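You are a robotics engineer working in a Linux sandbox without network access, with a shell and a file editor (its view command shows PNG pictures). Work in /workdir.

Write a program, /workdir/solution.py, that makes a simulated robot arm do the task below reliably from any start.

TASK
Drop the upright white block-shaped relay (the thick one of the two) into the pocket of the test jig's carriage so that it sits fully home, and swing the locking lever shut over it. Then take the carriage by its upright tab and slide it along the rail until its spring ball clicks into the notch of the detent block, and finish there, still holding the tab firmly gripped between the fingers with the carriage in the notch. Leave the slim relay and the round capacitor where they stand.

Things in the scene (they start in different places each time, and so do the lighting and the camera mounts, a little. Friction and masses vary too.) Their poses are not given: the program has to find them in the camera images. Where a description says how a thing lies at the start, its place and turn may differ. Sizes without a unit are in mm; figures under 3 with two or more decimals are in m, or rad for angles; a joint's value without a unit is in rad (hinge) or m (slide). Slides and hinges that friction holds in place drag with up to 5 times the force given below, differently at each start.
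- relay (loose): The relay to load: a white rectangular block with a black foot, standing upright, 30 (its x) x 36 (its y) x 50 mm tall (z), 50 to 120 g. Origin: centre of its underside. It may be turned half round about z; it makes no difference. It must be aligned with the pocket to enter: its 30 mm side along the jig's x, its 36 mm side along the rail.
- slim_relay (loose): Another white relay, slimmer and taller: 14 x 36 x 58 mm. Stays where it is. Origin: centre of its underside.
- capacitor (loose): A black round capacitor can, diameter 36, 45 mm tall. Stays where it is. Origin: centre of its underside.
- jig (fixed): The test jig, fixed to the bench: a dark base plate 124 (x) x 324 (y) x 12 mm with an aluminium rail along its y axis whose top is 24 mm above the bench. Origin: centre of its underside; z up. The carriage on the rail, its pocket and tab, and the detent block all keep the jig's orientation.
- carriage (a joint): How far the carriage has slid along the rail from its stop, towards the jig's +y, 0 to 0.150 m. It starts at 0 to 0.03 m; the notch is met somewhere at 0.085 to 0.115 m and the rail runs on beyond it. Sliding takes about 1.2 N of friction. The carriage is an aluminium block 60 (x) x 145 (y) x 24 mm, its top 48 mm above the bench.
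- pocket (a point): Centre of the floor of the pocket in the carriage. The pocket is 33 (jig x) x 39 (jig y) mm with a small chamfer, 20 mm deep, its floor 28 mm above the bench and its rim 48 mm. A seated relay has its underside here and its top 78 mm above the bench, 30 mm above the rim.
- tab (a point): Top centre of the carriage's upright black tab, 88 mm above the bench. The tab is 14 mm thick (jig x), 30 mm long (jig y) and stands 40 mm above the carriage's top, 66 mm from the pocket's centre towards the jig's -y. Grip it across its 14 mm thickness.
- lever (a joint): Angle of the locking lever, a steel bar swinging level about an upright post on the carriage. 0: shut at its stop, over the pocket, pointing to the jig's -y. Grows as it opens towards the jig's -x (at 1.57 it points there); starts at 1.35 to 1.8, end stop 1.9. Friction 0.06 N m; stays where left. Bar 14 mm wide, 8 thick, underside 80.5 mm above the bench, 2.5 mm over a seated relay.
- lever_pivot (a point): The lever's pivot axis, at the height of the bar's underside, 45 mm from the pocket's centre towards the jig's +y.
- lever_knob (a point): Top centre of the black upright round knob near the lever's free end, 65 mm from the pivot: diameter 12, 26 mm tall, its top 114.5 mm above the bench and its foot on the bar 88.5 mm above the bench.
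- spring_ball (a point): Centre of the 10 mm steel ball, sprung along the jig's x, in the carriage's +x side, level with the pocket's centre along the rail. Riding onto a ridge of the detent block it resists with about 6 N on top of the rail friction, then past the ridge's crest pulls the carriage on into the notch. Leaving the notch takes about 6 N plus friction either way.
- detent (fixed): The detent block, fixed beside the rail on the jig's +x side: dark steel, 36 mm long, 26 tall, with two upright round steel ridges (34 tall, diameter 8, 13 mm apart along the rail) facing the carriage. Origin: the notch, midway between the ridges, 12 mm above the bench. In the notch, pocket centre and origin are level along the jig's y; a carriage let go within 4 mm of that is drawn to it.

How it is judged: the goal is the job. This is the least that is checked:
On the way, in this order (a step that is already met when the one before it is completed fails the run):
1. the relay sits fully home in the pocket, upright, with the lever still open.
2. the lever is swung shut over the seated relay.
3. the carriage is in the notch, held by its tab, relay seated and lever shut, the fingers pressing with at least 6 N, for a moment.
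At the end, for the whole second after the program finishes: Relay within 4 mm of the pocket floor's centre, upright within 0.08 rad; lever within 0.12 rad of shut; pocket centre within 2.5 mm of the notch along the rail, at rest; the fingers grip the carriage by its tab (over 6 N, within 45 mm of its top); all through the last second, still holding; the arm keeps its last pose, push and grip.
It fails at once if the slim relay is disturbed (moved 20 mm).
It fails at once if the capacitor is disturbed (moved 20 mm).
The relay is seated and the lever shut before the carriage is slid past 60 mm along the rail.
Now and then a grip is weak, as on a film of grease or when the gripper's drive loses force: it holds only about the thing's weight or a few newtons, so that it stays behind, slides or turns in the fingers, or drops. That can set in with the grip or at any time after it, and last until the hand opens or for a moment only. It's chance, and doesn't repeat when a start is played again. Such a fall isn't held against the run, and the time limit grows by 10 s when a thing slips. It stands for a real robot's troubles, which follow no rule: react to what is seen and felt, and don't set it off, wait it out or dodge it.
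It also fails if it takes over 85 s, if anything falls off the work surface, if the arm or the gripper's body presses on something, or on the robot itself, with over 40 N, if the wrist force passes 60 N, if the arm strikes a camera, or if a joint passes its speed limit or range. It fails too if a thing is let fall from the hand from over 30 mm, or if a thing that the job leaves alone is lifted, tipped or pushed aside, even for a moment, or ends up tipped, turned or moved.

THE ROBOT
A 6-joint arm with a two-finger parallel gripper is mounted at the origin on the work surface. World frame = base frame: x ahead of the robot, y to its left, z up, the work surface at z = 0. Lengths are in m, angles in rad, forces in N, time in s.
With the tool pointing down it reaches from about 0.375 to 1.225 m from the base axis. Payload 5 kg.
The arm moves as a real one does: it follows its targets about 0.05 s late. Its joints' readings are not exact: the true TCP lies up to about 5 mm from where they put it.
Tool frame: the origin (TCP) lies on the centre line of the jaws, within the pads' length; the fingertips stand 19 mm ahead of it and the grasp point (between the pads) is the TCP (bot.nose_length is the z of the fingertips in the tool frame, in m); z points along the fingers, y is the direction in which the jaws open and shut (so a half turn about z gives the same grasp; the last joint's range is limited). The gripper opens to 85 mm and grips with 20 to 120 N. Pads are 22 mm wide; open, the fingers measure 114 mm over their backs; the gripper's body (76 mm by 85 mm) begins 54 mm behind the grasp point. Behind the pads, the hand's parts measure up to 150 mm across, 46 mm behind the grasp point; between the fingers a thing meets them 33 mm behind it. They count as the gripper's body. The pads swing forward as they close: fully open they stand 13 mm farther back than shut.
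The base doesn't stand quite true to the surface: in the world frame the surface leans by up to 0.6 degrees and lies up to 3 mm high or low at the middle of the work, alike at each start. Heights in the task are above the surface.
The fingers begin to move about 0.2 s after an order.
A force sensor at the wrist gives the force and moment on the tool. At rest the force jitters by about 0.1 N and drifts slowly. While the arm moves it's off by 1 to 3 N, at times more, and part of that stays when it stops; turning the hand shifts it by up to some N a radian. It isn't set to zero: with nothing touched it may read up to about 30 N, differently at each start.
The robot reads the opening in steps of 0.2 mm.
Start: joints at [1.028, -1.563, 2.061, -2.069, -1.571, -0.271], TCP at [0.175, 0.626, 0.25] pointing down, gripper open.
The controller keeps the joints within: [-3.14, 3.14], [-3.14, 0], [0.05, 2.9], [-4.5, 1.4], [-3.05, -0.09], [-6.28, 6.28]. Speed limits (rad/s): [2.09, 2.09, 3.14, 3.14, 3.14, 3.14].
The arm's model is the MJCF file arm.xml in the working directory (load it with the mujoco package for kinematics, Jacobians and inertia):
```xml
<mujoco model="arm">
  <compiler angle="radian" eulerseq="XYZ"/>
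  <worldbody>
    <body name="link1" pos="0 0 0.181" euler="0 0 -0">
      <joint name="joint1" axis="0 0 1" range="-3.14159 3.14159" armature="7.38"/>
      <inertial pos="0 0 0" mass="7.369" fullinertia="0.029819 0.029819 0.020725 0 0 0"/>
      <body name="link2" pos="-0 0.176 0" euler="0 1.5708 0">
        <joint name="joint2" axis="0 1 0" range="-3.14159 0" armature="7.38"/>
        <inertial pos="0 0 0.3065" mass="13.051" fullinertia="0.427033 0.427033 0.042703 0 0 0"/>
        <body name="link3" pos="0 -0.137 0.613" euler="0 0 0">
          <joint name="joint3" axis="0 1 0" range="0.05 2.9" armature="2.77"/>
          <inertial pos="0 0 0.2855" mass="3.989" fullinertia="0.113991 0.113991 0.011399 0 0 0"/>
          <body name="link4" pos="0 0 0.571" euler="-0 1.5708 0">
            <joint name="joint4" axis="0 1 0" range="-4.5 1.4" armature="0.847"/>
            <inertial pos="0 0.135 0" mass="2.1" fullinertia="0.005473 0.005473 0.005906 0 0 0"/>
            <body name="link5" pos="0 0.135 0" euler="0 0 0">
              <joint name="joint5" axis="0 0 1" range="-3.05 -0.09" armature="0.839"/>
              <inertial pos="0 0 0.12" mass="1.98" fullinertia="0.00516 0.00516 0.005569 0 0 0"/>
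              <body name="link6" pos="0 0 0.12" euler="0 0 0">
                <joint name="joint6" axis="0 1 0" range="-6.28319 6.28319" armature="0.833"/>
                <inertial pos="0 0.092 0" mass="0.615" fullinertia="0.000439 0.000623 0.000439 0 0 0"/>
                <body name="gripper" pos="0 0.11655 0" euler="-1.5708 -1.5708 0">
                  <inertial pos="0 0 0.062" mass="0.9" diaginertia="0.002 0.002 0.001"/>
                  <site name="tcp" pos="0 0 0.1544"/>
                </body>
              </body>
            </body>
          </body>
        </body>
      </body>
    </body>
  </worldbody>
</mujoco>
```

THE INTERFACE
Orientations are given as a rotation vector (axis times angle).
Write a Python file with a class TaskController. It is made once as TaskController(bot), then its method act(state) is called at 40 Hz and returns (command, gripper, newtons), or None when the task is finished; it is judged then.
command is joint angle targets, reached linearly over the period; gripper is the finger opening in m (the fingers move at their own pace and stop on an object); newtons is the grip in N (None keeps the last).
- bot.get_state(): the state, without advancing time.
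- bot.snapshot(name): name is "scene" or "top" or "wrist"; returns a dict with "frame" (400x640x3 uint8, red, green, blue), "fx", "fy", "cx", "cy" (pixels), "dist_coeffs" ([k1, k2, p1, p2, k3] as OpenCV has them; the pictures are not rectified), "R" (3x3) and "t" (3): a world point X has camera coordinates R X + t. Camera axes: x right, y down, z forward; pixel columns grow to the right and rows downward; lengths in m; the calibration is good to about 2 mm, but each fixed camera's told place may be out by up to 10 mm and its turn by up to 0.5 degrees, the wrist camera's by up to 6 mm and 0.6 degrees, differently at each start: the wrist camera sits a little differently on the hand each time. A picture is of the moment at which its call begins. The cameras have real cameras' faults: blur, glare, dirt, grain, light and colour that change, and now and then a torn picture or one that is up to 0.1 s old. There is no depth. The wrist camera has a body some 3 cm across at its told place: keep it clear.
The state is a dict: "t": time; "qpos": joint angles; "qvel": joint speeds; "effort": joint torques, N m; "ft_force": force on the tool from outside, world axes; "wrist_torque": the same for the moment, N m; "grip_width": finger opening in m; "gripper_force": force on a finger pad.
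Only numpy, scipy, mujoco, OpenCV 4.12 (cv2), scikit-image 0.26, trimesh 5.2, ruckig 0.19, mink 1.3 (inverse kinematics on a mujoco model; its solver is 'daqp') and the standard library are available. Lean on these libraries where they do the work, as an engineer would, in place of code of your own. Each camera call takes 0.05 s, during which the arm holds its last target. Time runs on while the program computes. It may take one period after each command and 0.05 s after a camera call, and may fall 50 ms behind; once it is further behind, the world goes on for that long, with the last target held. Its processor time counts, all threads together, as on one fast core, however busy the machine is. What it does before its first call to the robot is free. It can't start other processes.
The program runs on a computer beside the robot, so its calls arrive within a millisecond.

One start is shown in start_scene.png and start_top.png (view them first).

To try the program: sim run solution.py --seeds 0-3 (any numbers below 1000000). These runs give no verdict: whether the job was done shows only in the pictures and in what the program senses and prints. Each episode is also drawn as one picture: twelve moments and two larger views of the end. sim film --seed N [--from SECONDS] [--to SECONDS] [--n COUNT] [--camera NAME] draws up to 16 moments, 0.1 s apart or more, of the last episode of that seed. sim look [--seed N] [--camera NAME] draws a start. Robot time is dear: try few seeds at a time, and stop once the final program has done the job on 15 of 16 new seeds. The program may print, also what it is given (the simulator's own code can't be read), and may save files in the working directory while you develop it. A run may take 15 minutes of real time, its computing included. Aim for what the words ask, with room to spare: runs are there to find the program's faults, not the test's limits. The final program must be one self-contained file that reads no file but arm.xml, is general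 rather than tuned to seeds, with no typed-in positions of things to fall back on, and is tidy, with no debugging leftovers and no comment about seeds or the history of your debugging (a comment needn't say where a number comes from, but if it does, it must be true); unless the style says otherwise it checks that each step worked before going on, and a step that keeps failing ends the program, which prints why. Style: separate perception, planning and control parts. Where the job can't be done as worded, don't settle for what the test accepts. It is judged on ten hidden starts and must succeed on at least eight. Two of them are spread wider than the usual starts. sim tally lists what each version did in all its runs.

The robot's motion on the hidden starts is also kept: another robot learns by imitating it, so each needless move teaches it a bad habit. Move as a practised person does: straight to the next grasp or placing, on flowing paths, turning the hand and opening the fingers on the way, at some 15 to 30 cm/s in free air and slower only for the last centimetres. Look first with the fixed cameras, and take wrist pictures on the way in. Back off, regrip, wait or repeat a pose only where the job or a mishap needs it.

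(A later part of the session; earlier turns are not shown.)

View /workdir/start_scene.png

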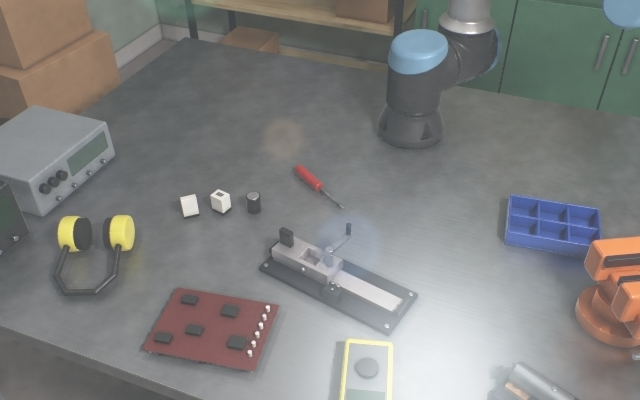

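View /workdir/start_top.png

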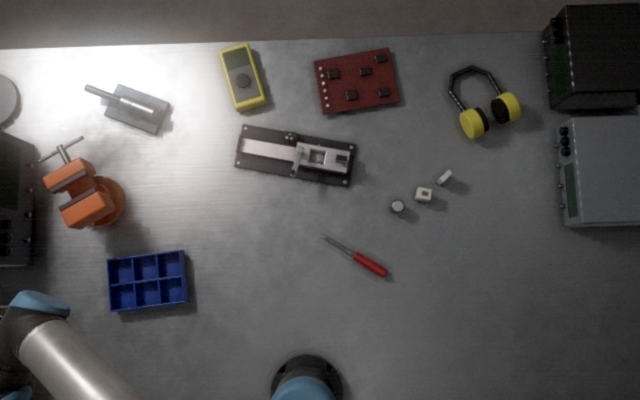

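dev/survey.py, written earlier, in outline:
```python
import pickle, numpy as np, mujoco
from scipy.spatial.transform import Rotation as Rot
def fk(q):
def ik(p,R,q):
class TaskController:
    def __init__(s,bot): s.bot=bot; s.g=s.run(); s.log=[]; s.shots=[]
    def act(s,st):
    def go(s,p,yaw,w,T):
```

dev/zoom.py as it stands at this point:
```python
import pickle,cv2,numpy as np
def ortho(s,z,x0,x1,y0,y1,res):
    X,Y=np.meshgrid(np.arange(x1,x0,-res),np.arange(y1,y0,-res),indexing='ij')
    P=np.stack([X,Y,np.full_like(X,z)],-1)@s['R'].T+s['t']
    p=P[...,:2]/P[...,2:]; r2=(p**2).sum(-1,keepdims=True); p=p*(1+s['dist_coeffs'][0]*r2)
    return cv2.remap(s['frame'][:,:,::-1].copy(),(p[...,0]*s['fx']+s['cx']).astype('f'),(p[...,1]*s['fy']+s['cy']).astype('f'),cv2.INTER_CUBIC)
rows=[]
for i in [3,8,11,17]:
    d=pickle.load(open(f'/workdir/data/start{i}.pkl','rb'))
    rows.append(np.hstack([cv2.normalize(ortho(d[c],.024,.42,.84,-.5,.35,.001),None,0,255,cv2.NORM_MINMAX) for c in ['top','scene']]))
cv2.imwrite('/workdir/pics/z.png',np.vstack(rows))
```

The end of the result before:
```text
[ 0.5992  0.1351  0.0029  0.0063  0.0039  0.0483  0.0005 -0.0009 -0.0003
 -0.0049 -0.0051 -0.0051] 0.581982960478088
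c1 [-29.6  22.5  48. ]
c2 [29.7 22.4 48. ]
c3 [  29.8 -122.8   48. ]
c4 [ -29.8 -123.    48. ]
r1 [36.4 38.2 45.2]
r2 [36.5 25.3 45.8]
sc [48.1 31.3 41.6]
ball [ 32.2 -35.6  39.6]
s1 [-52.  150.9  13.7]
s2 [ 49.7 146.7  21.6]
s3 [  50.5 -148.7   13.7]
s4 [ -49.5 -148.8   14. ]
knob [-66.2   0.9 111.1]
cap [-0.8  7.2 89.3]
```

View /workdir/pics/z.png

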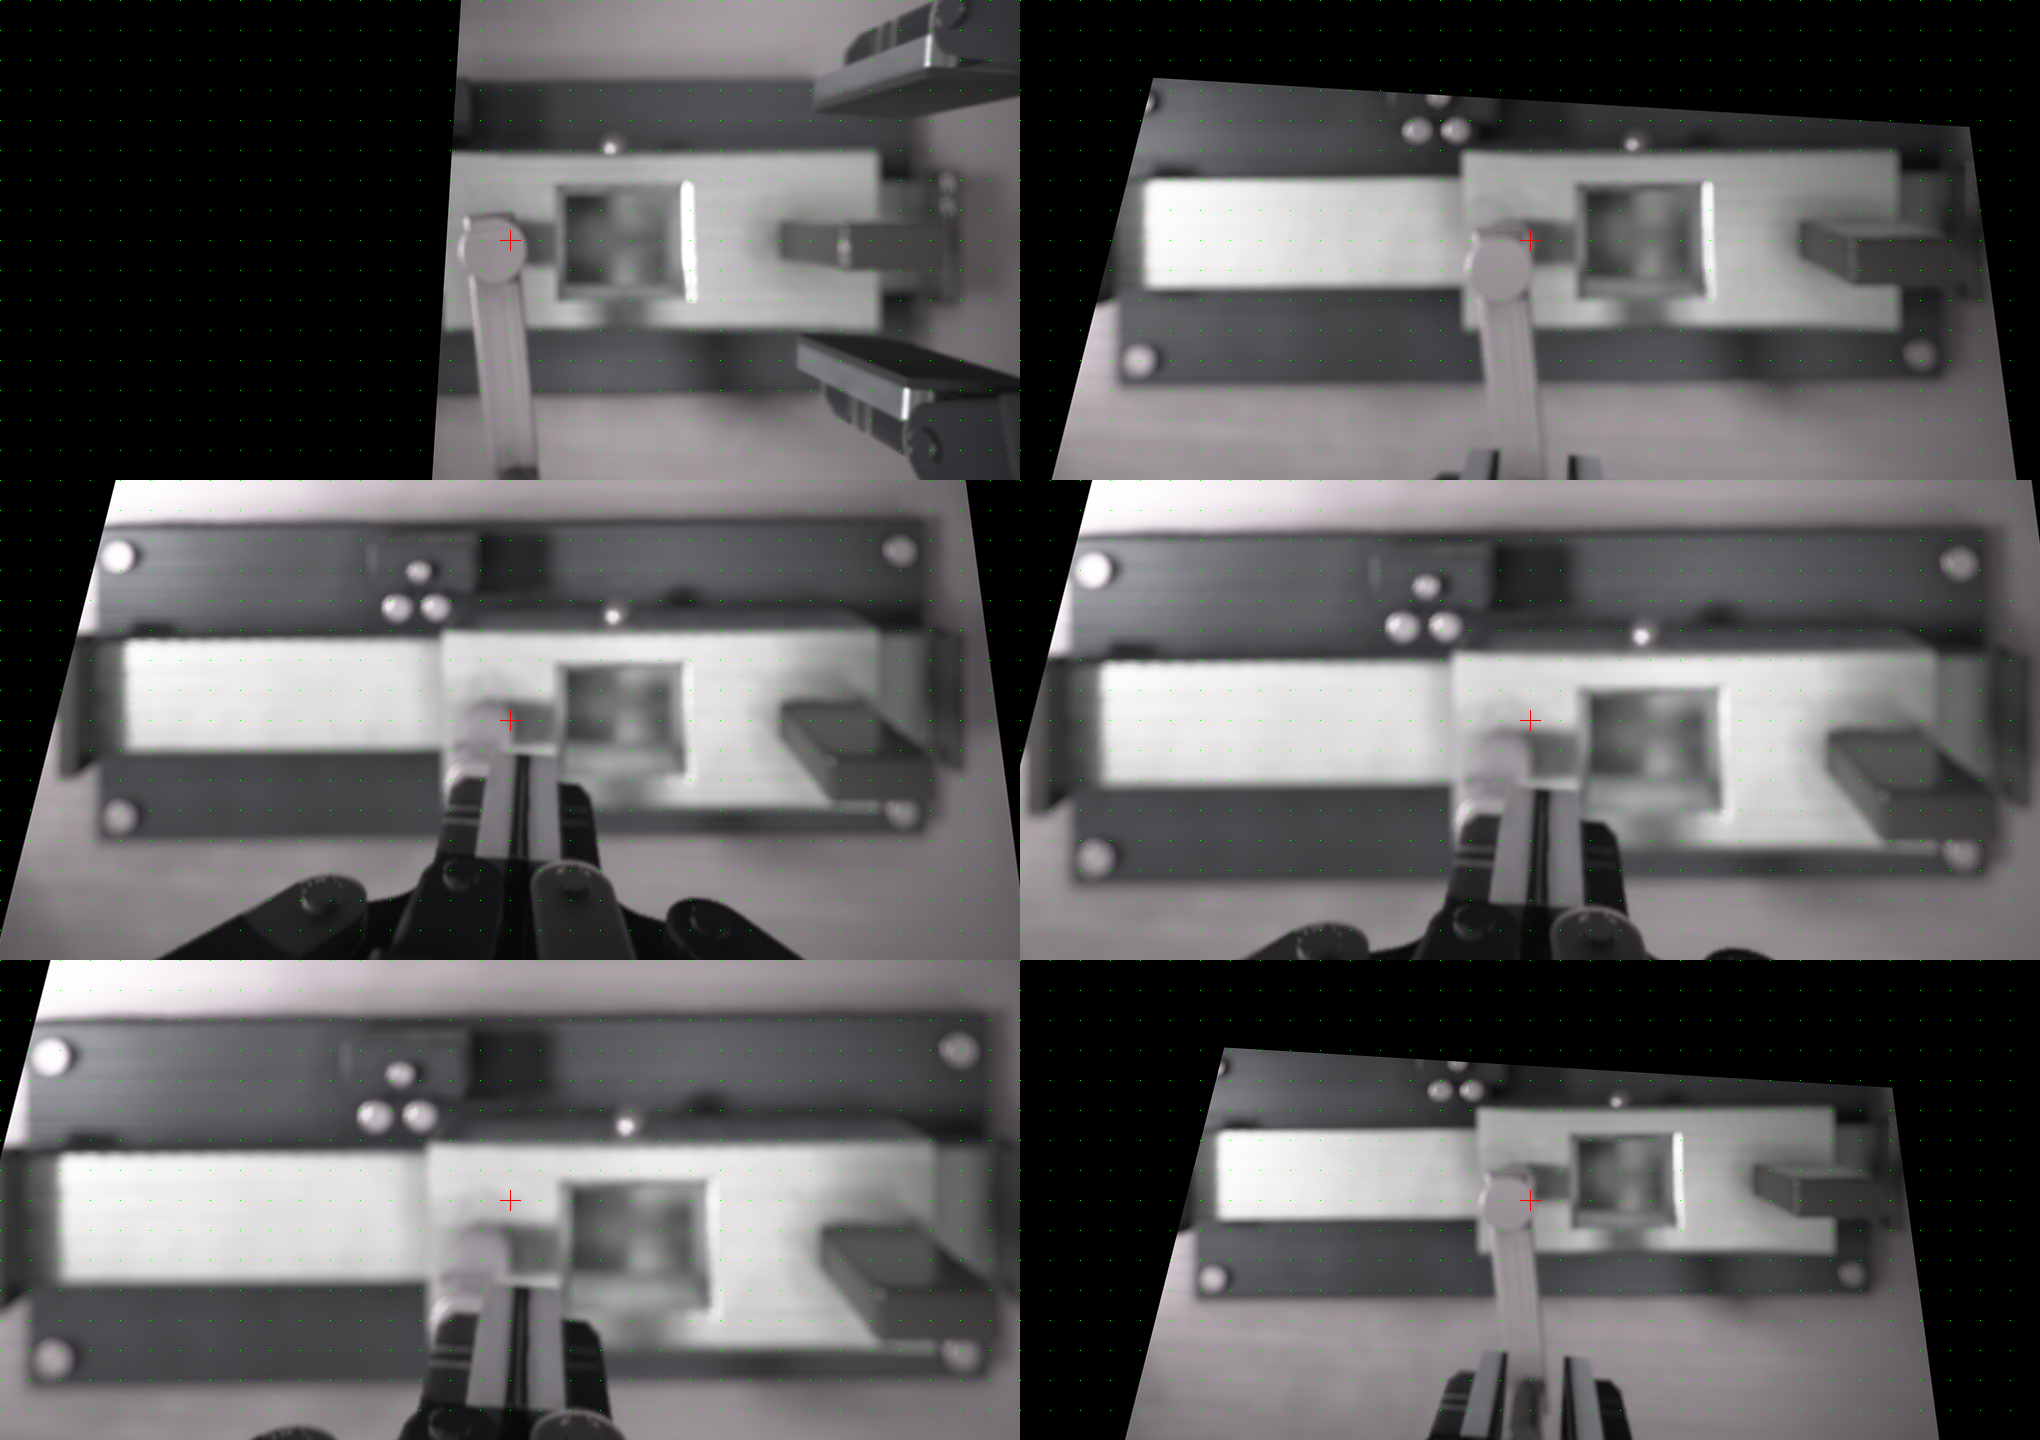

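```bash
cd /workdir; mkdir -p parts; cat > parts/0_head.py <<'E'
"""Load the relay into the test jig, shut the lever and slide the carriage into its notch.

Geometry    poses, and the shapes of the things and of the hand
Perception  Picture, Scene, Eyes: edge models fitted to the pictures in one Kalman filter
Planning    hand poses and smooth paths
Control     Arm (joint targets, fingers, forces) and TaskController (the steps and their checks)
"""
from collections import deque, namedtuple

import cv2
import mujoco
import numpy as np
from scipy.interpolate import BSpline
from scipy.spatial.transform import Rotation

cv2.setNumThreads(1)

MM = 1e-3
PERIOD = 0.025


class StepFailed(Exception):
    """A step keeps failing; the message says why."""


E
cat > parts/1_geom.py <<'E'
# ======================================================================== geometry

def pose(position=(0, 0, 0), rotvec=(0, 0, 0)):
    T = np.eye(4)
    T[:3, :3] = cv2.Rodrigues(np.array(rotvec, float))[0]
    T[:3, 3] = position
    return T


def level_pose(x=0.0, y=0.0, z=0.0, yaw=0.0):
    c, s = np.cos(yaw), np.sin(yaw)
    return np.array([[c, -s, 0, x], [s, c, 0, y], [0, 0, 1, z], [0, 0, 0, 1.0]])


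def inverse(T):
    out = np.eye(4)
    out[:3, :3] = T[:3, :3].T
    out[:3, 3] = -T[:3, :3].T @ T[:3, 3]
    return out


def apply(T, points):
    return np.asarray(points) @ T[:3, :3].T + T[:3, 3]


def yaw_of(T):
    return np.arctan2(T[1, 0], T[0, 0])


def wrap(angle, period=2 * np.pi):
    return (angle + period / 2) % period - period / 2


BRIGHT, DARK, EITHER = 1, -1, 0


class Solid:
    """A convex prism along z of its body's frame, given in mm.

    tone: how it looks against its surroundings (None: it only hides other things).
    top_only: its edge in a picture is the rim of its top face, not its silhouette.
    trust: weight of its edges in a fit.
    """

    def __init__(self, outline, z, tone=None, top_only=False, trust=1.0):
        corners = MM * np.array([[*p, h] for h in z[::-1] for p in outline], float)
        self.low, self.high = corners.min(0), corners.max(0)
        self.flat = z[0] == z[1]
        self.corners = corners[:len(outline)] if top_only or self.flat else corners
        self.tone, self.trust = tone, trust


def box(x, y, z, *look, **options):
    return Solid([(x[0], y[0]), (x[1], y[0]), (x[1], y[1]), (x[0], y[1])], z, *look, **options)


def rod(x, y, radius, z, *look, **options):
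    angles = np.linspace(0, 2 * np.pi, 12, endpoint=False)
    return Solid((x, y) + 1.02 * radius * np.c_[np.cos(angles), np.sin(angles)], z, *look, **options)


RELAY_SIZE = np.array([0.030, 0.036, 0.050])
POCKET_AT_STOP = -0.0625    # along the jig's y
POCKET_FLOOR, POCKET_RIM = 0.028, 0.048
PIVOT_Y, KNOB_RADIUS, KNOB_TOP, KNOB_WIDTH = 0.045, 0.065, 0.1145, 0.012
TAB_Y, TAB_TOP, TAB_WIDTH = -0.066, 0.088, 0.014
RIDGE_OFFSET = 0.0065

# The jig's moving parts have their origins at bench height: the carriage below the pocket,
# the lever below its pivot, the detent level with the notch. A pad's origin is the middle of
# its inner tip edge.
SHAPES = {
    'jig': [box((-62, 62), (-162, 162), (0, 12), DARK, trust=0.4),
            box((-20, 20), (-156, 156), (12, 24), BRIGHT, top_only=True, trust=0.6),
            box((-25, 25), (138, 162), (12, 36)), box((-25, 25), (-162, -150), (12, 36)),
            *[rod(x, y, 5, (14, 14), BRIGHT, trust=0.6) for x in (-50, 50) for y in (-150, 150)]],
    'carriage': [box((-30, 30), (-85, 60), (24, 48), BRIGHT, top_only=True),
                 box((-19.5, 19.5), (-22.5, 22.5), (48, 48), DARK, trust=0.4),
                 box((-7, 7), (-81, -51), (48, 88), DARK, trust=0.6),
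                 rod(0, 45, 7, (48, 80.5)),
                 rod(0, 45, 9, (88.5, 90.5), EITHER, top_only=True, trust=0.5)],
    'lever': [box((-7, 7), (-72, 10), (80.5, 88.5), EITHER, trust=0.5),
              rod(0, -65, 6, (88.5, 114.5), DARK)],
    'detent': [box((40, 58), (-18, 18), (12, 38)),
               rod(37, -6.5, 4, (46, 46), BRIGHT), rod(37, 6.5, 4, (46, 46), BRIGHT),
               rod(48, 0, 3.5, (40, 40), BRIGHT, trust=0.6)],
    'relay': [box((-15, 15), (-18, 18), (6, 50), BRIGHT),
              box((-6, 6), (-9, 9), (50, 50), DARK),
              box((-15, 15), (-18, 18), (0, 6), DARK, trust=0.3)],
    'slim': [box((-7, 7), (-18, 18), (6, 58), BRIGHT), box((-7, 7), (-18, 18), (0, 6), DARK)],
    'capacitor': [rod(0, 0, 18, (0, 45), DARK), rod(0, 0, 15, (45, 45), BRIGHT)],
    'pad': [box((-11, 11), (0, 7.5), (-37.5, 0), EITHER),
            box((-8, 8), (7, 16), (-45, -12)), box((-20, 20), (-2, 60), (-75, -36))],
}
SHAPES['other_pad'] = SHAPES['pad']
PADS = ('pad', 'other_pad')
JIG = ('jig', 'carriage', 'lever', 'detent')
PARTS = ('relay', 'slim', 'capacitor')


def fingertip(width):
    """How far the fingertips stand ahead of the TCP; each pad swings on a 57.5 mm link."""
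    return np.sqrt(0.0575 ** 2 - (width / 2 - 0.0057) ** 2) - 0.0382


E
cat > parts/2_percep.py <<'E'
# ======================================================================== perception

Edges = namedtuple('Edges', 'body point pixel normal tone weight')


class Picture:
    """A rectified snapshot, with the state of the hand at the moment it was taken."""

    def __init__(self, camera, shot, tool, width):
        self.camera, self.tool, self.width = camera, tool, width
        self.focal = np.array([shot['fx'], shot['fy']])
        self.centre = np.array([shot['cx'], shot['cy']])
        self.told = np.eye(4)
        self.told[:3, :3], self.told[:3, 3] = shot['R'], shot['t']
        frame = shot['frame']
        if np.any(shot['dist_coeffs']):
            K = np.array([[shot['fx'], 0, shot['cx']], [0, shot['fy'], shot['cy']], [0, 0, 1]])
            frame = cv2.undistort(frame, K, np.asarray(shot['dist_coeffs'], float))
        self.colour = frame
        self.scale = 3 if camera == 'wrist' else 1      # pixels across a blurred edge
        grey = cv2.cvtColor(frame, cv2.COLOR_RGB2GRAY).astype(np.float32)
        self.grey = cv2.GaussianBlur(grey, (0, 0), 0.3 + 0.3 * self.scale)
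        self.size = np.array(grey.shape[::-1])
        coarse = cv2.GaussianBlur(grey, (0, 0), 0.3 + 0.7 * self.scale)
        gx, gy = (cv2.Sobel(coarse, cv2.CV_32F, *d, scale=1 / 8) for d in ((1, 0), (0, 1)))
        slope = cv2.magnitude(gx, gy)
        self.faint = max(2.5 * float(np.median(slope[::4, ::4])), 0.8 / self.scale)
        slope += 2 * self.faint
        self.direction = np.dstack([gx / slope, gy / slope])

    def project(self, points):
        return points[..., :2] / points[..., 2:] * self.focal + self.centre

    def sample(self, image, pixels):
        return cv2.remap(image, pixels.astype(np.float32), None, cv2.INTER_LINEAR,
                         borderMode=cv2.BORDER_REPLICATE)

    def agreement(self, edges, shifts):
        """How well the edges lie on the picture's own (up to 1), for each pixel shift."""
        if len(edges.tone) == 0:
            return np.zeros(len(shifts))
        found = self.sample(self.direction, edges.pixel + shifts[:, None].astype(np.float32))
        normal = edges.normal.astype(np.float32)
        along = found[..., 0] * normal[:, 0] + found[..., 1] * normal[:, 1]
        along = np.where(edges.tone == EITHER, np.abs(along), along * -edges.tone.astype(np.float32))
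        return (along * np.abs(along)) @ edges.weight / edges.weight.sum()

    def offsets(self, edges, reach):
        """Distance along each normal to the picture's edge, and how clear that edge is (0..1)."""
        steps = np.arange(-np.ceil(reach) - 2, np.ceil(reach) + 3)
        profile = self.sample(self.grey, edges.pixel[:, None] + steps[:, None] * edges.normal[:, None])
        slope = (profile[:, 2:] - profile[:, :-2]) / 2
        slope = np.where(edges.tone[:, None] == EITHER, np.abs(slope), -edges.tone[:, None] * slope)
        before, here, after, steps = slope[:, :-2], slope[:, 1:-1], slope[:, 2:], steps[2:-2]
        peaks = here * ((here >= before) & (here > after) & (here > 0))
        best = np.arange(len(here)), np.argmax(peaks * np.exp(-(steps / reach) ** 2), axis=1)
        bend = np.maximum(2 * here[best] - before[best] - after[best], 1e-6)
        offset = steps[best[1]] + np.clip((after[best] - before[best]) / (2 * bend), -0.5, 0.5)
        return offset, peaks[best] ** 2 / (peaks[best] ** 2 + (1.5 * self.faint) ** 2)

    def edges(self, frames, bodies):
        """Points along the bodies' visible edges; frames maps each body into the camera."""
        rows, owners, count = [], [], 0
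        blockers = []
        for body, T in frames.items():
            for solid in SHAPES[body]:
                count += 1
                if not solid.flat:
                    blockers.append((count, T, solid))
                if body in bodies and solid.tone is not None:
                    found = self._outline(T, solid)
                    rows.append(np.c_[found, np.tile([bodies.index(body), solid.tone], (len(found), 1))])
                    owners.append(np.full(len(found), count))
        rows, owners = np.vstack(rows), np.concatenate(owners)
        margin = 2 * self.scale
        keep = np.all((rows[:, 6:8] > margin) & (rows[:, 6:8] < self.size - margin), axis=1)
        rows, owners = rows[keep], owners[keep]
        rows = rows[~self._hidden(rows[:, 3:6], owners, blockers)]
        return Edges(rows[:, 11].astype(int), rows[:, :3], rows[:, 6:8], rows[:, 8:10], rows[:, 12], rows[:, 10])

    def _outline(self, T, solid):
        """Rows of (point in the body, point in the camera, pixel, outward normal, weight)."""
        pixels = self.project(apply(T, solid.corners))
        start = cv2.convexHull(pixels.astype(np.float32), returnPoints=False).ravel()
        end = np.append(start[1:], start[0])
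        side = pixels[end] - pixels[start]
        length = np.hypot(*side.T) + 1e-9
        count = np.clip(length / (1.5 + 1.5 * self.scale), 1, 30).astype(int)
        index = np.repeat(np.arange(len(count)), count)
        along = (np.arange(len(index)) - (np.cumsum(count) - count)[index] + 1) / (count[index] + 1)
        first, last = solid.corners[start[index]], solid.corners[end[index]]
        point = first + along[:, None] * (last - first)
        seen = apply(T, point)
        normal = (side[:, ::-1] * (1, -1) / length[:, None])[index]
        # Errors along one edge are mostly the same error, so a long edge counts little more.
        weight = solid.trust * np.sqrt(length / (15 * self.scale)) / count * min(1, 6 / len(count))
        return np.hstack([point, seen, self.project(seen), normal, weight[index, None]])

    @staticmethod
    def _hidden(points, owners, blockers):
        """Which points (camera frame) lie behind the bounding box of a solid not their own."""
        ids = np.array([number for number, _, _ in blockers])
        T = np.array([T for _, T, _ in blockers], np.float32)
        eye = -np.einsum('kij,ki->kj', T[:, :3, :3], T[:, :3, 3])
        low = (np.array([solid.low for _, _, solid in blockers], np.float32) - eye)[..., None]
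        high = (np.array([solid.high for _, _, solid in blockers], np.float32) - eye)[..., None]
        rays = T[:, :3, :3].transpose(0, 2, 1) @ points.T.astype(np.float32) + np.float32(1e-9)
        a, b = low / rays, high / rays
        enter, leave = np.minimum(a, b).max(1), np.maximum(a, b).min(1)
        limit = 1 - 0.002 / np.linalg.norm(points, axis=1)
        return np.any((enter < leave) & (leave > 0) & (enter < limit) & (ids[:, None] != owners), axis=0)


class Scene:
    """Estimate (mean and covariance) of where everything is, in the frame of the joint readings.

    The cameras' mounting errors are estimated along with the things. 'drift' is the error of
    the joint readings at the TCP, which changes as the arm travels. The relay's six numbers
    are its offset from relay_rest, a pose in the frame of what carries it.
    """
    SPREAD = {
        'top': [0.007] * 3 + [0.006] * 3, 'scene': [0.007] * 3 + [0.006] * 3,
        'wrist': [0.004] * 3 + [0.006] * 3, 'drift': [0.0025] * 3, 'bench': [0.002, 0.007, 0.007],
        'jig': [0.05, 0.05, 0.2], 'slide': [0.02], 'lever': [0.2], 'notch': [0.02],
        'relay': [0.05, 0.05, 1e-4, 1e-3, 1e-3, 0.3], 'slim': [0.05, 0.05, 0.3], 'capacitor': [0.05, 0.05],
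    }

    def __init__(self):
        ends = np.cumsum([len(spread) for spread in self.SPREAD.values()])
        self.at = {name: slice(end - len(spread), end) for (name, spread), end in zip(self.SPREAD.items(), ends)}
        self.mean = np.zeros(ends[-1])
        self.cov = np.diag(np.concatenate(list(self.SPREAD.values())) ** 2)
        self.known = []
        self.relay_on, self.relay_rest = 'bench', np.eye(4)
        self['slide'], self['lever'], self['notch'] = 0.015, np.pi / 2, 0.1

    def __getitem__(self, name):
        value = self.mean[self.at[name]]
        return value[0] if len(value) == 1 else value.copy()

    def __setitem__(self, name, value):
        self.mean[self.at[name]] = value

    def spread(self, name):
        return np.sqrt(np.diag(self.cov)[self.at[name]])

    def loosen(self, name, spread):
        index = np.arange(len(self.mean))[self.at[name]]
        self.cov[index, index] += np.square(spread)

    def reset(self, name, value, spread):
        self[name] = value
        self.cov[self.at[name], :] = self.cov[:, self.at[name]] = 0
        self.loosen(name, spread)

    def put_relay(self, carrier, rest, spread):
        self.relay_on, self.relay_rest = carrier, rest
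        self.reset('relay', 0, spread)

    def frames(self, tool=None, width=0.0):
        """Pose of every body; those of the hand, and of a held relay, need the tool's pose."""
        height, *lean = self['bench']
        bench = pose(self['drift'] + (0, 0, height), (*lean, 0))
        bench[:3, 3] += WORK_CENTRE - bench[:3, :3] @ WORK_CENTRE
        x, y, yaw = self['jig']
        out = {'bench': bench, 'jig': bench @ level_pose(x, y, 0, yaw), 'tool': tool}
        out['carriage'] = out['jig'] @ level_pose(y=POCKET_AT_STOP + self['slide'])
        out['lever'] = out['carriage'] @ level_pose(y=PIVOT_Y, yaw=-self['lever'])
        out['detent'] = out['jig'] @ level_pose(y=POCKET_AT_STOP + self['notch'])
        x, y, yaw = self['slim']
        out['slim'] = bench @ level_pose(x, y, 0, yaw)
        out['capacitor'] = bench @ level_pose(*self['capacitor'])
        if out[self.relay_on] is not None:
            offset, middle = self['relay'], (0, 0, RELAY_SIZE[2] / 2)
            relay = self.relay_rest.copy()
            relay[:3, :3] = pose(rotvec=offset[3:])[:3, :3] @ relay[:3, :3]
            relay[:3, 3] = apply(self.relay_rest, middle) + offset[:3] - relay[:3, :3] @ middle
            out['relay'] = out[self.relay_on] @ relay
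        if tool is not None:
            out['pad'] = tool @ level_pose(0, width / 2, fingertip(width))
            out['other_pad'] = tool @ level_pose(0, -width / 2, fingertip(width), np.pi)
        return out

    def camera(self, picture):
        """The transform from the world into the picture's camera."""
        error = self[picture.camera]
        T = pose(error[:3], error[3:]) @ picture.told
        return T if picture.camera == 'wrist' else T @ level_pose(*-self['drift'])

    def seen_by(self, picture, bodies):
        camera, frames = self.camera(picture), self.frames(picture.tool, picture.width)
        return {body: camera @ frames[body] for body in bodies}

    def edges(self, picture, bodies):
        around = self.known + list(PADS)
        return picture.edges(self.seen_by(picture, dict.fromkeys([*bodies, *around])), bodies)

    def motions(self, picture, bodies):
        """Derivative of each body's pose in the camera by each number of the estimate."""
        def stacked():
            return np.array(list(self.seen_by(picture, bodies).values()))[:, :3]

        here, step = stacked(), 1e-6
        out = np.zeros((*here.shape, len(self.mean)))
        idle = ({'top', 'scene', 'wrist'} - {picture.camera}) | (set(PARTS) - set(bodies))
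        for name in self.at.keys() - idle:
            for k in range(self.at[name].start, self.at[name].stop):
                self.mean[k] += step
                out[..., k] = (stacked() - here) / step
                self.mean[k] -= step
        return out

    def fit(self, picture, bodies, shifts=None):
        """Update the estimate from the bodies' edges in a picture.

        shifts gives, for a body, how many pixels from its expected place it has been found.
        Returns, for each body, the share of its visible edges that the fit explains.
        """
        prior, information = self.mean.copy(), np.linalg.inv(self.cov)
        motions = self.motions(picture, bodies)
        noise = 0.25 + 0.15 * picture.scale
        for reach in ([None] if shifts else []) + [2.5, 1.7, 1.2, 1.0]:
            edges = self.edges(picture, bodies)
            if len(edges.tone) == 0:
                self.mean = prior
                return dict.fromkeys(bodies, 0.0)
            if reach is None:
                shift = np.array([shifts.get(body, (0, 0)) for body in bodies])[edges.body]
                offset, clear, tolerance = np.sum(shift * edges.normal, axis=1), 0.2, 20
            else:
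                offset, clear = picture.offsets(edges, reach * (1 + 0.7 * picture.scale))
                tolerance = 2 * reach * noise
            J = self._jacobian(picture, bodies, edges, motions)
            step = np.zeros(len(prior))
            for _ in range(3):
                left = offset - J @ step
                weight = edges.weight * clear / (1 + (left / tolerance) ** 2) ** 2 / noise ** 2
                total = information + J.T @ (J * weight[:, None])
                step = np.linalg.solve(total, J.T @ (weight * offset) + information @ (prior - self.mean))
            self.mean += step
        self.cov = np.linalg.inv(total)
        explained = edges.weight * clear * (np.abs(offset - J @ step) < 3 * noise)
        return {body: explained[edges.body == k].sum() / (edges.weight[edges.body == k].sum() + 0.1)
                for k, body in enumerate(bodies)}

    def _jacobian(self, picture, bodies, edges, motions):
        """How far each edge point moves along its normal, in pixels, per unit of each number."""
        J = np.zeros((len(edges.tone), len(self.mean)))
        for k, T in enumerate(self.seen_by(picture, bodies).values()):
            own = edges.body == k
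            seen, across = apply(T, edges.point[own]), edges.normal[own] * picture.focal
            pull = np.c_[across, -np.sum(across * seen[:, :2], axis=1) / seen[:, 2]] / seen[:, 2:]
            point = np.c_[edges.point[own], np.ones(own.sum())]
            J[own] = (pull[:, :, None] * point[:, None]).reshape(-1, 12) @ motions[k].reshape(12, -1)
        return J


def grid(radius, step):
    line = step * np.arange(-int(radius / step), int(radius / step) + 1)
    return np.stack(np.meshgrid(line, line), axis=-1).reshape(-1, 2).astype(float)


E
sed -i 's/^RELAY_SIZE = /WORK_CENTRE = np.array([0.6, 0.0, 0.0])\nRELAY_SIZE = /' parts/1_geom.py
cat > parts/3_eyes.py <<'E'
class Eyes:
    """Finds the things in pictures and keeps the Scene up to date."""
    REACH = ((0.2, 1.0), (-0.7, 0.7))       # the part of the bench that is searched, in x and y

    def __init__(self):
        self.scene = Scene()

    def shift(self, picture, bodies, radius):
        """The pixel shift that best lays the bodies' edges on the picture, and its score."""
        edges = self.scene.edges(picture, bodies)
        shifts = grid(radius, picture.scale)
        score = picture.agreement(edges, shifts)
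        return shifts[np.argmax(score)], score.max()

    def scan(self, pictures, name, values, bodies, radius=0):
        """Set one entry of the scene to the value that suits the pictures best."""
        scores = []
        for value in values:
            self.scene[name] = value
            scores.append(sum(self.shift(picture, bodies, radius)[1] for picture in pictures))
        self.scene[name] = values[int(np.argmax(scores))]
        return max(scores) / len(pictures)

    def calibrate(self, picture):
        """Find how the wrist camera sits on the hand from the pads it sees."""
        shifts = {pad: self.shift(picture, (pad,), 36)[0] for pad in PADS}
        return min(self.scene.fit(picture, PADS, shifts).values())

    def find_jig(self, pictures):
        scene = self.scene
        x, y, yaw = self._plate(pictures)
        self.scan(pictures, 'jig', [(x, y, yaw + flip + turn) for flip in (0, np.pi) for turn in (-0.04, 0.04)],
                  ('jig', 'carriage'), radius=11)
        scene['jig'] = *scene['jig'][:2], wrap(scene['jig'][2])
        for picture in pictures:
            scene.fit(picture, ('jig',), {'jig': self.shift(picture, ('jig',), 13)[0]})
        self.scan(pictures, 'slide', np.arange(-0.003, 0.04, 0.003), ('carriage',))
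        self.scan(pictures, 'lever', np.arange(1.25, 1.92, 0.04), ('lever',))
        self.scan(pictures, 'notch', np.arange(0.079, 0.122, 0.003), ('detent',))
        scene.known += JIG
        return max(scene.fit(picture, JIG)['carriage'] for picture in pictures)

    def _plate(self, pictures):
        """Place and turn (but for a half turn) of the dark plate with its bright rail."""
        cell = 0.006
        (x0, x1), (y0, y1) = self.REACH
        X, Y = np.meshgrid(np.arange(x0 - 0.1, x1 + 0.1, cell), np.arange(y0, y1, cell), indexing='ij')
        points = np.dstack([X, Y, np.full_like(X, 0.02)])
        views = [np.log(p.sample(p.grey, p.project(apply(p.told, points))) + 10) for p in pictures]
        half = int(0.19 / cell)
        u, v = cell * np.mgrid[-half:half + 1, -half:half + 1]
        best = (-np.inf,)
        for yaw in np.linspace(-np.pi / 2, np.pi / 2, 24, endpoint=False):
            x, y = np.abs(u * np.cos(yaw) + v * np.sin(yaw)), np.abs(v * np.cos(yaw) - u * np.sin(yaw))
            rail = (x < 0.022) & (y < 0.145)
            plate = (x < 0.062) & (y < 0.162) & ~rail
            rim = (x < 0.08) & (y < 0.18) & ~plate & ~rail
            contrast = [[cv2.filter2D(view, -1, (region / region.sum() - plate / plate.sum()).astype(np.float32))
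                         for region in (rail, rim)] for view in views]
            first, *others = [np.minimum(*pair) for pair in contrast]
            score = first + sum(cv2.dilate(other, np.ones((9, 9), np.uint8)) for other in others)
            cell_at = np.unravel_index(np.argmax(score), score.shape)
            best = max(best, (score[cell_at], X[cell_at], Y[cell_at], yaw))
        return best[1:]
E
cat > dev/build.sh <<'E'
cd /workdir; cat parts/*.py > solution.py
E
cat > dev/util.py <<'E'
import sys,pickle,cv2,numpy as np,time,os
os.environ['OMP_NUM_THREADS']='1'
sys.path[:0]=['/workdir','/workdir/dev']
from solution import *
from survey import fk
np.set_printoptions(precision=4,suppress=True,linewidth=170)
def tool(st):
    p,R=fk(st['qpos']); T=np.eye(4); T[:3,:3]=R; T[:3,3]=p; return T
def pic(cam,shot,st): return Picture(cam,shot,tool(st),st['grip_width'])
def load(i):
    d=pickle.load(open(f'/workdir/data/start{i}.pkl','rb'))
    return [pic(c,d[c],d['state']) for c in ['top','scene','wrist']]
def draw(p,scene,bodies,z=2,crop=None,norm=False):
    im=p.colour[:,:,::-1].copy()
    if norm: im=cv2.normalize(im,None,0,255,cv2.NORM_MINMAX)
    im=cv2.resize(im,None,fx=z,fy=z,interpolation=cv2.INTER_CUBIC)
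    for b in bodies:
        e=scene.edges(p,(b,))
        col={'relay':(0,0,255),'slim':(255,0,0),'capacitor':(0,255,255)}.get(b,(0,255,0))
        for u in e.pixel: cv2.circle(im,tuple(int(v) for v in ((u+.5)*z-.5)*16),14,col,-1,cv2.LINE_AA,4)
    if crop: im=im[int(crop[0]*z):int(crop[1]*z),int(crop[2]*z):int(crop[3]*z)]
    return im
def mont(ims,n,f='z'):
    ims=list(ims)
    while len(ims)%n: ims.append(ims[0]*0)
    cv2.imwrite(f'/workdir/pics/{f}.png',np.vstack([np.hstack(ims[r:r+n]) for r in range(0,len(ims),n)]))
E
cat > dev/t1.py <<'E'
from util import *
ims=[];w=[]
for i in range(20):
    t0=time.process_time(); top,sc,wr=load(i); t1=time.process_time()
    E=Eyes(); q=E.find_jig([top,sc]); t2=time.process_time(); qc=E.calibrate(wr); S=E.scene; t3=time.process_time()
    print(i,'%.2f %.2f %.2f q %.2f %.2f'%(t1-t0,t2-t1,t3-t2,q,qc),S['jig'],np.array([S['slide'],S['lever'],S['notch']]),S['wrist'])
    if i in(0,8,11,16):
        ims+=[draw(top,S,JIG,3,(100,240,140,400),True),draw(sc,S,JIG,3,(200,340,260,520))]
    if i<12: w.append(draw(wr,S,PADS,1.5,(250,400,60,600),True))
mont(ims,2); mont(w,2,'z2')
E
sh dev/build.sh; export OMP_NUM_THREADS=1; python dev/t1.py
```

View /workdir/pics/z.png

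View /workdir/pics/z2.png

```text
0 0.28 2.25 0.03 q 0.77 0.57 [ 0.542   0.0009 -0.3389] [-0.003   1.6551  0.107 ] [ 0.0015  0.0053 -0.0021 -0.0022 -0.0016 -0.0068]
1 0.22 1.74 0.03 q 0.82 0.71 [0.5894 0.2616 0.3134] [0.009  1.7983 0.0915] [-0.0043  0.0042 -0.001  -0.0022 -0.002  -0.0019]
2 0.09 1.75 0.03 q 0.73 0.60 [ 0.6457  0.1378 -0.2849] [0.0078 1.7696 0.1014] [ 0.0003  0.0058  0.0015 -0.0022  0.0001  0.0004]
3 0.05 1.47 0.02 q 0.83 0.61 [0.5999 0.1326 0.0598] [0.0222 1.4914 0.093 ] [-0.0003  0.0018 -0.0031 -0.0017 -0.0004  0.0002]
4 0.08 1.45 0.02 q 0.83 0.64 [ 0.6151  0.218  -0.295 ] [0.0121 1.4387 0.0909] [-0.0004 -0.0008  0.0032 -0.0001  0.0002  0.0022]
5 0.07 1.64 0.02 q 0.85 0.64 [ 0.5619  0.0672 -0.1533] [0.0017 1.7489 0.0911] [ 0.0009 -0.0028  0.0006  0.0001 -0.     -0.0008]
6 0.06 1.47 0.03 q 0.66 0.53 [ 0.5451  0.1849 -0.0799] [-0.004   1.4637  0.0985] [-0.0019  0.005   0.0061 -0.0011 -0.0012 -0.0019]
7 0.06 1.74 0.03 q 0.84 0.63 [ 0.5038  0.0348 -0.1874] [-0.0022  1.6313  0.1054] [-0.0021  0.0018 -0.0019 -0.0015 -0.0008  0.0021]
8 0.07 1.57 0.03 q 0.77 0.29 [0.5842 0.0879 0.1978] [-0.0029  1.5295  0.0912] [-0.0062  0.0052  0.0108 -0.0006 -0.0016  0.0003]
9 0.05 1.34 0.02 q 0.86 0.63 [0.551  0.1189 0.1929] [0.0172 1.8028 0.107 ] [ 0.0019  0.0022 -0.0023 -0.0018 -0.     -0.002 ]
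10 0.05 1.50 0.03 q 0.81 0.59 [ 0.5036  0.0266 -0.2467] [0.019  1.4753 0.0838] [-0.0041  0.0026  0.0027 -0.0004 -0.0025 -0.0022]
11 0.07 1.60 0.02 q 0.80 0.61 [ 0.5195  0.0215 -0.3252] [0.01   1.589  0.1075] [ 0.0012  0.0059  0.0025 -0.002   0.0005  0.0007]
12 0.27 2.24 0.04 q 0.82 0.62 [ 0.6157  0.0855 -0.229 ] [0.0225 1.7627 0.0865] [-0.0009  0.0009 -0.0049 -0.0017 -0.001  -0.002 ]
13 0.07 2.28 0.03 q 0.92 0.71 [ 0.591   0.0408 -0.1681] [0.0172 1.8001 0.1082] [ 0.0024  0.0025 -0.0032 -0.002   0.0008 -0.0008]
14 0.06 1.47 0.03 q 0.76 0.69 [0.538  0.1638 0.2584] [0.0204 1.6124 0.0961] [ 0.0009  0.0045 -0.001  -0.0023 -0.001  -0.0033]
15 0.04 1.34 0.02 q 0.87 0.66 [ 0.5086  0.186  -0.3169] [0.021  1.5693 0.0838] [-0.0056  0.0018 -0.0046 -0.002  -0.0027 -0.0013]
16 0.04 1.36 0.02 q 0.83 0.66 [ 0.4613  0.1584 -0.1059] [0.0026 1.6148 0.0805] [-0.0014  0.0055 -0.0028 -0.0029 -0.0007 -0.0003]
17 0.08 1.39 0.02 q 0.81 0.57 [ 0.6155  0.1196 -0.0888] [0.0104 1.5498 0.0909] [-0.0014 -0.0006 -0.005  -0.0007 -0.001  -0.0004]
18 0.06 1.40 0.02 q 0.76 0.70 [ 0.5171  0.168  -0.2929] [0.0116 1.7169 0.0964] [ 0.0003  0.006  -0.0036 -0.0029 -0.0004 -0.0008]
19 0.05 1.35 0.02 q 0.84 0.58 [ 0.6349  0.1648 -0.3017] [-0.0051  1.7181  0.1011] [-0.0034  0.0033 -0.     -0.0015 -0.0012  0.0012]
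```

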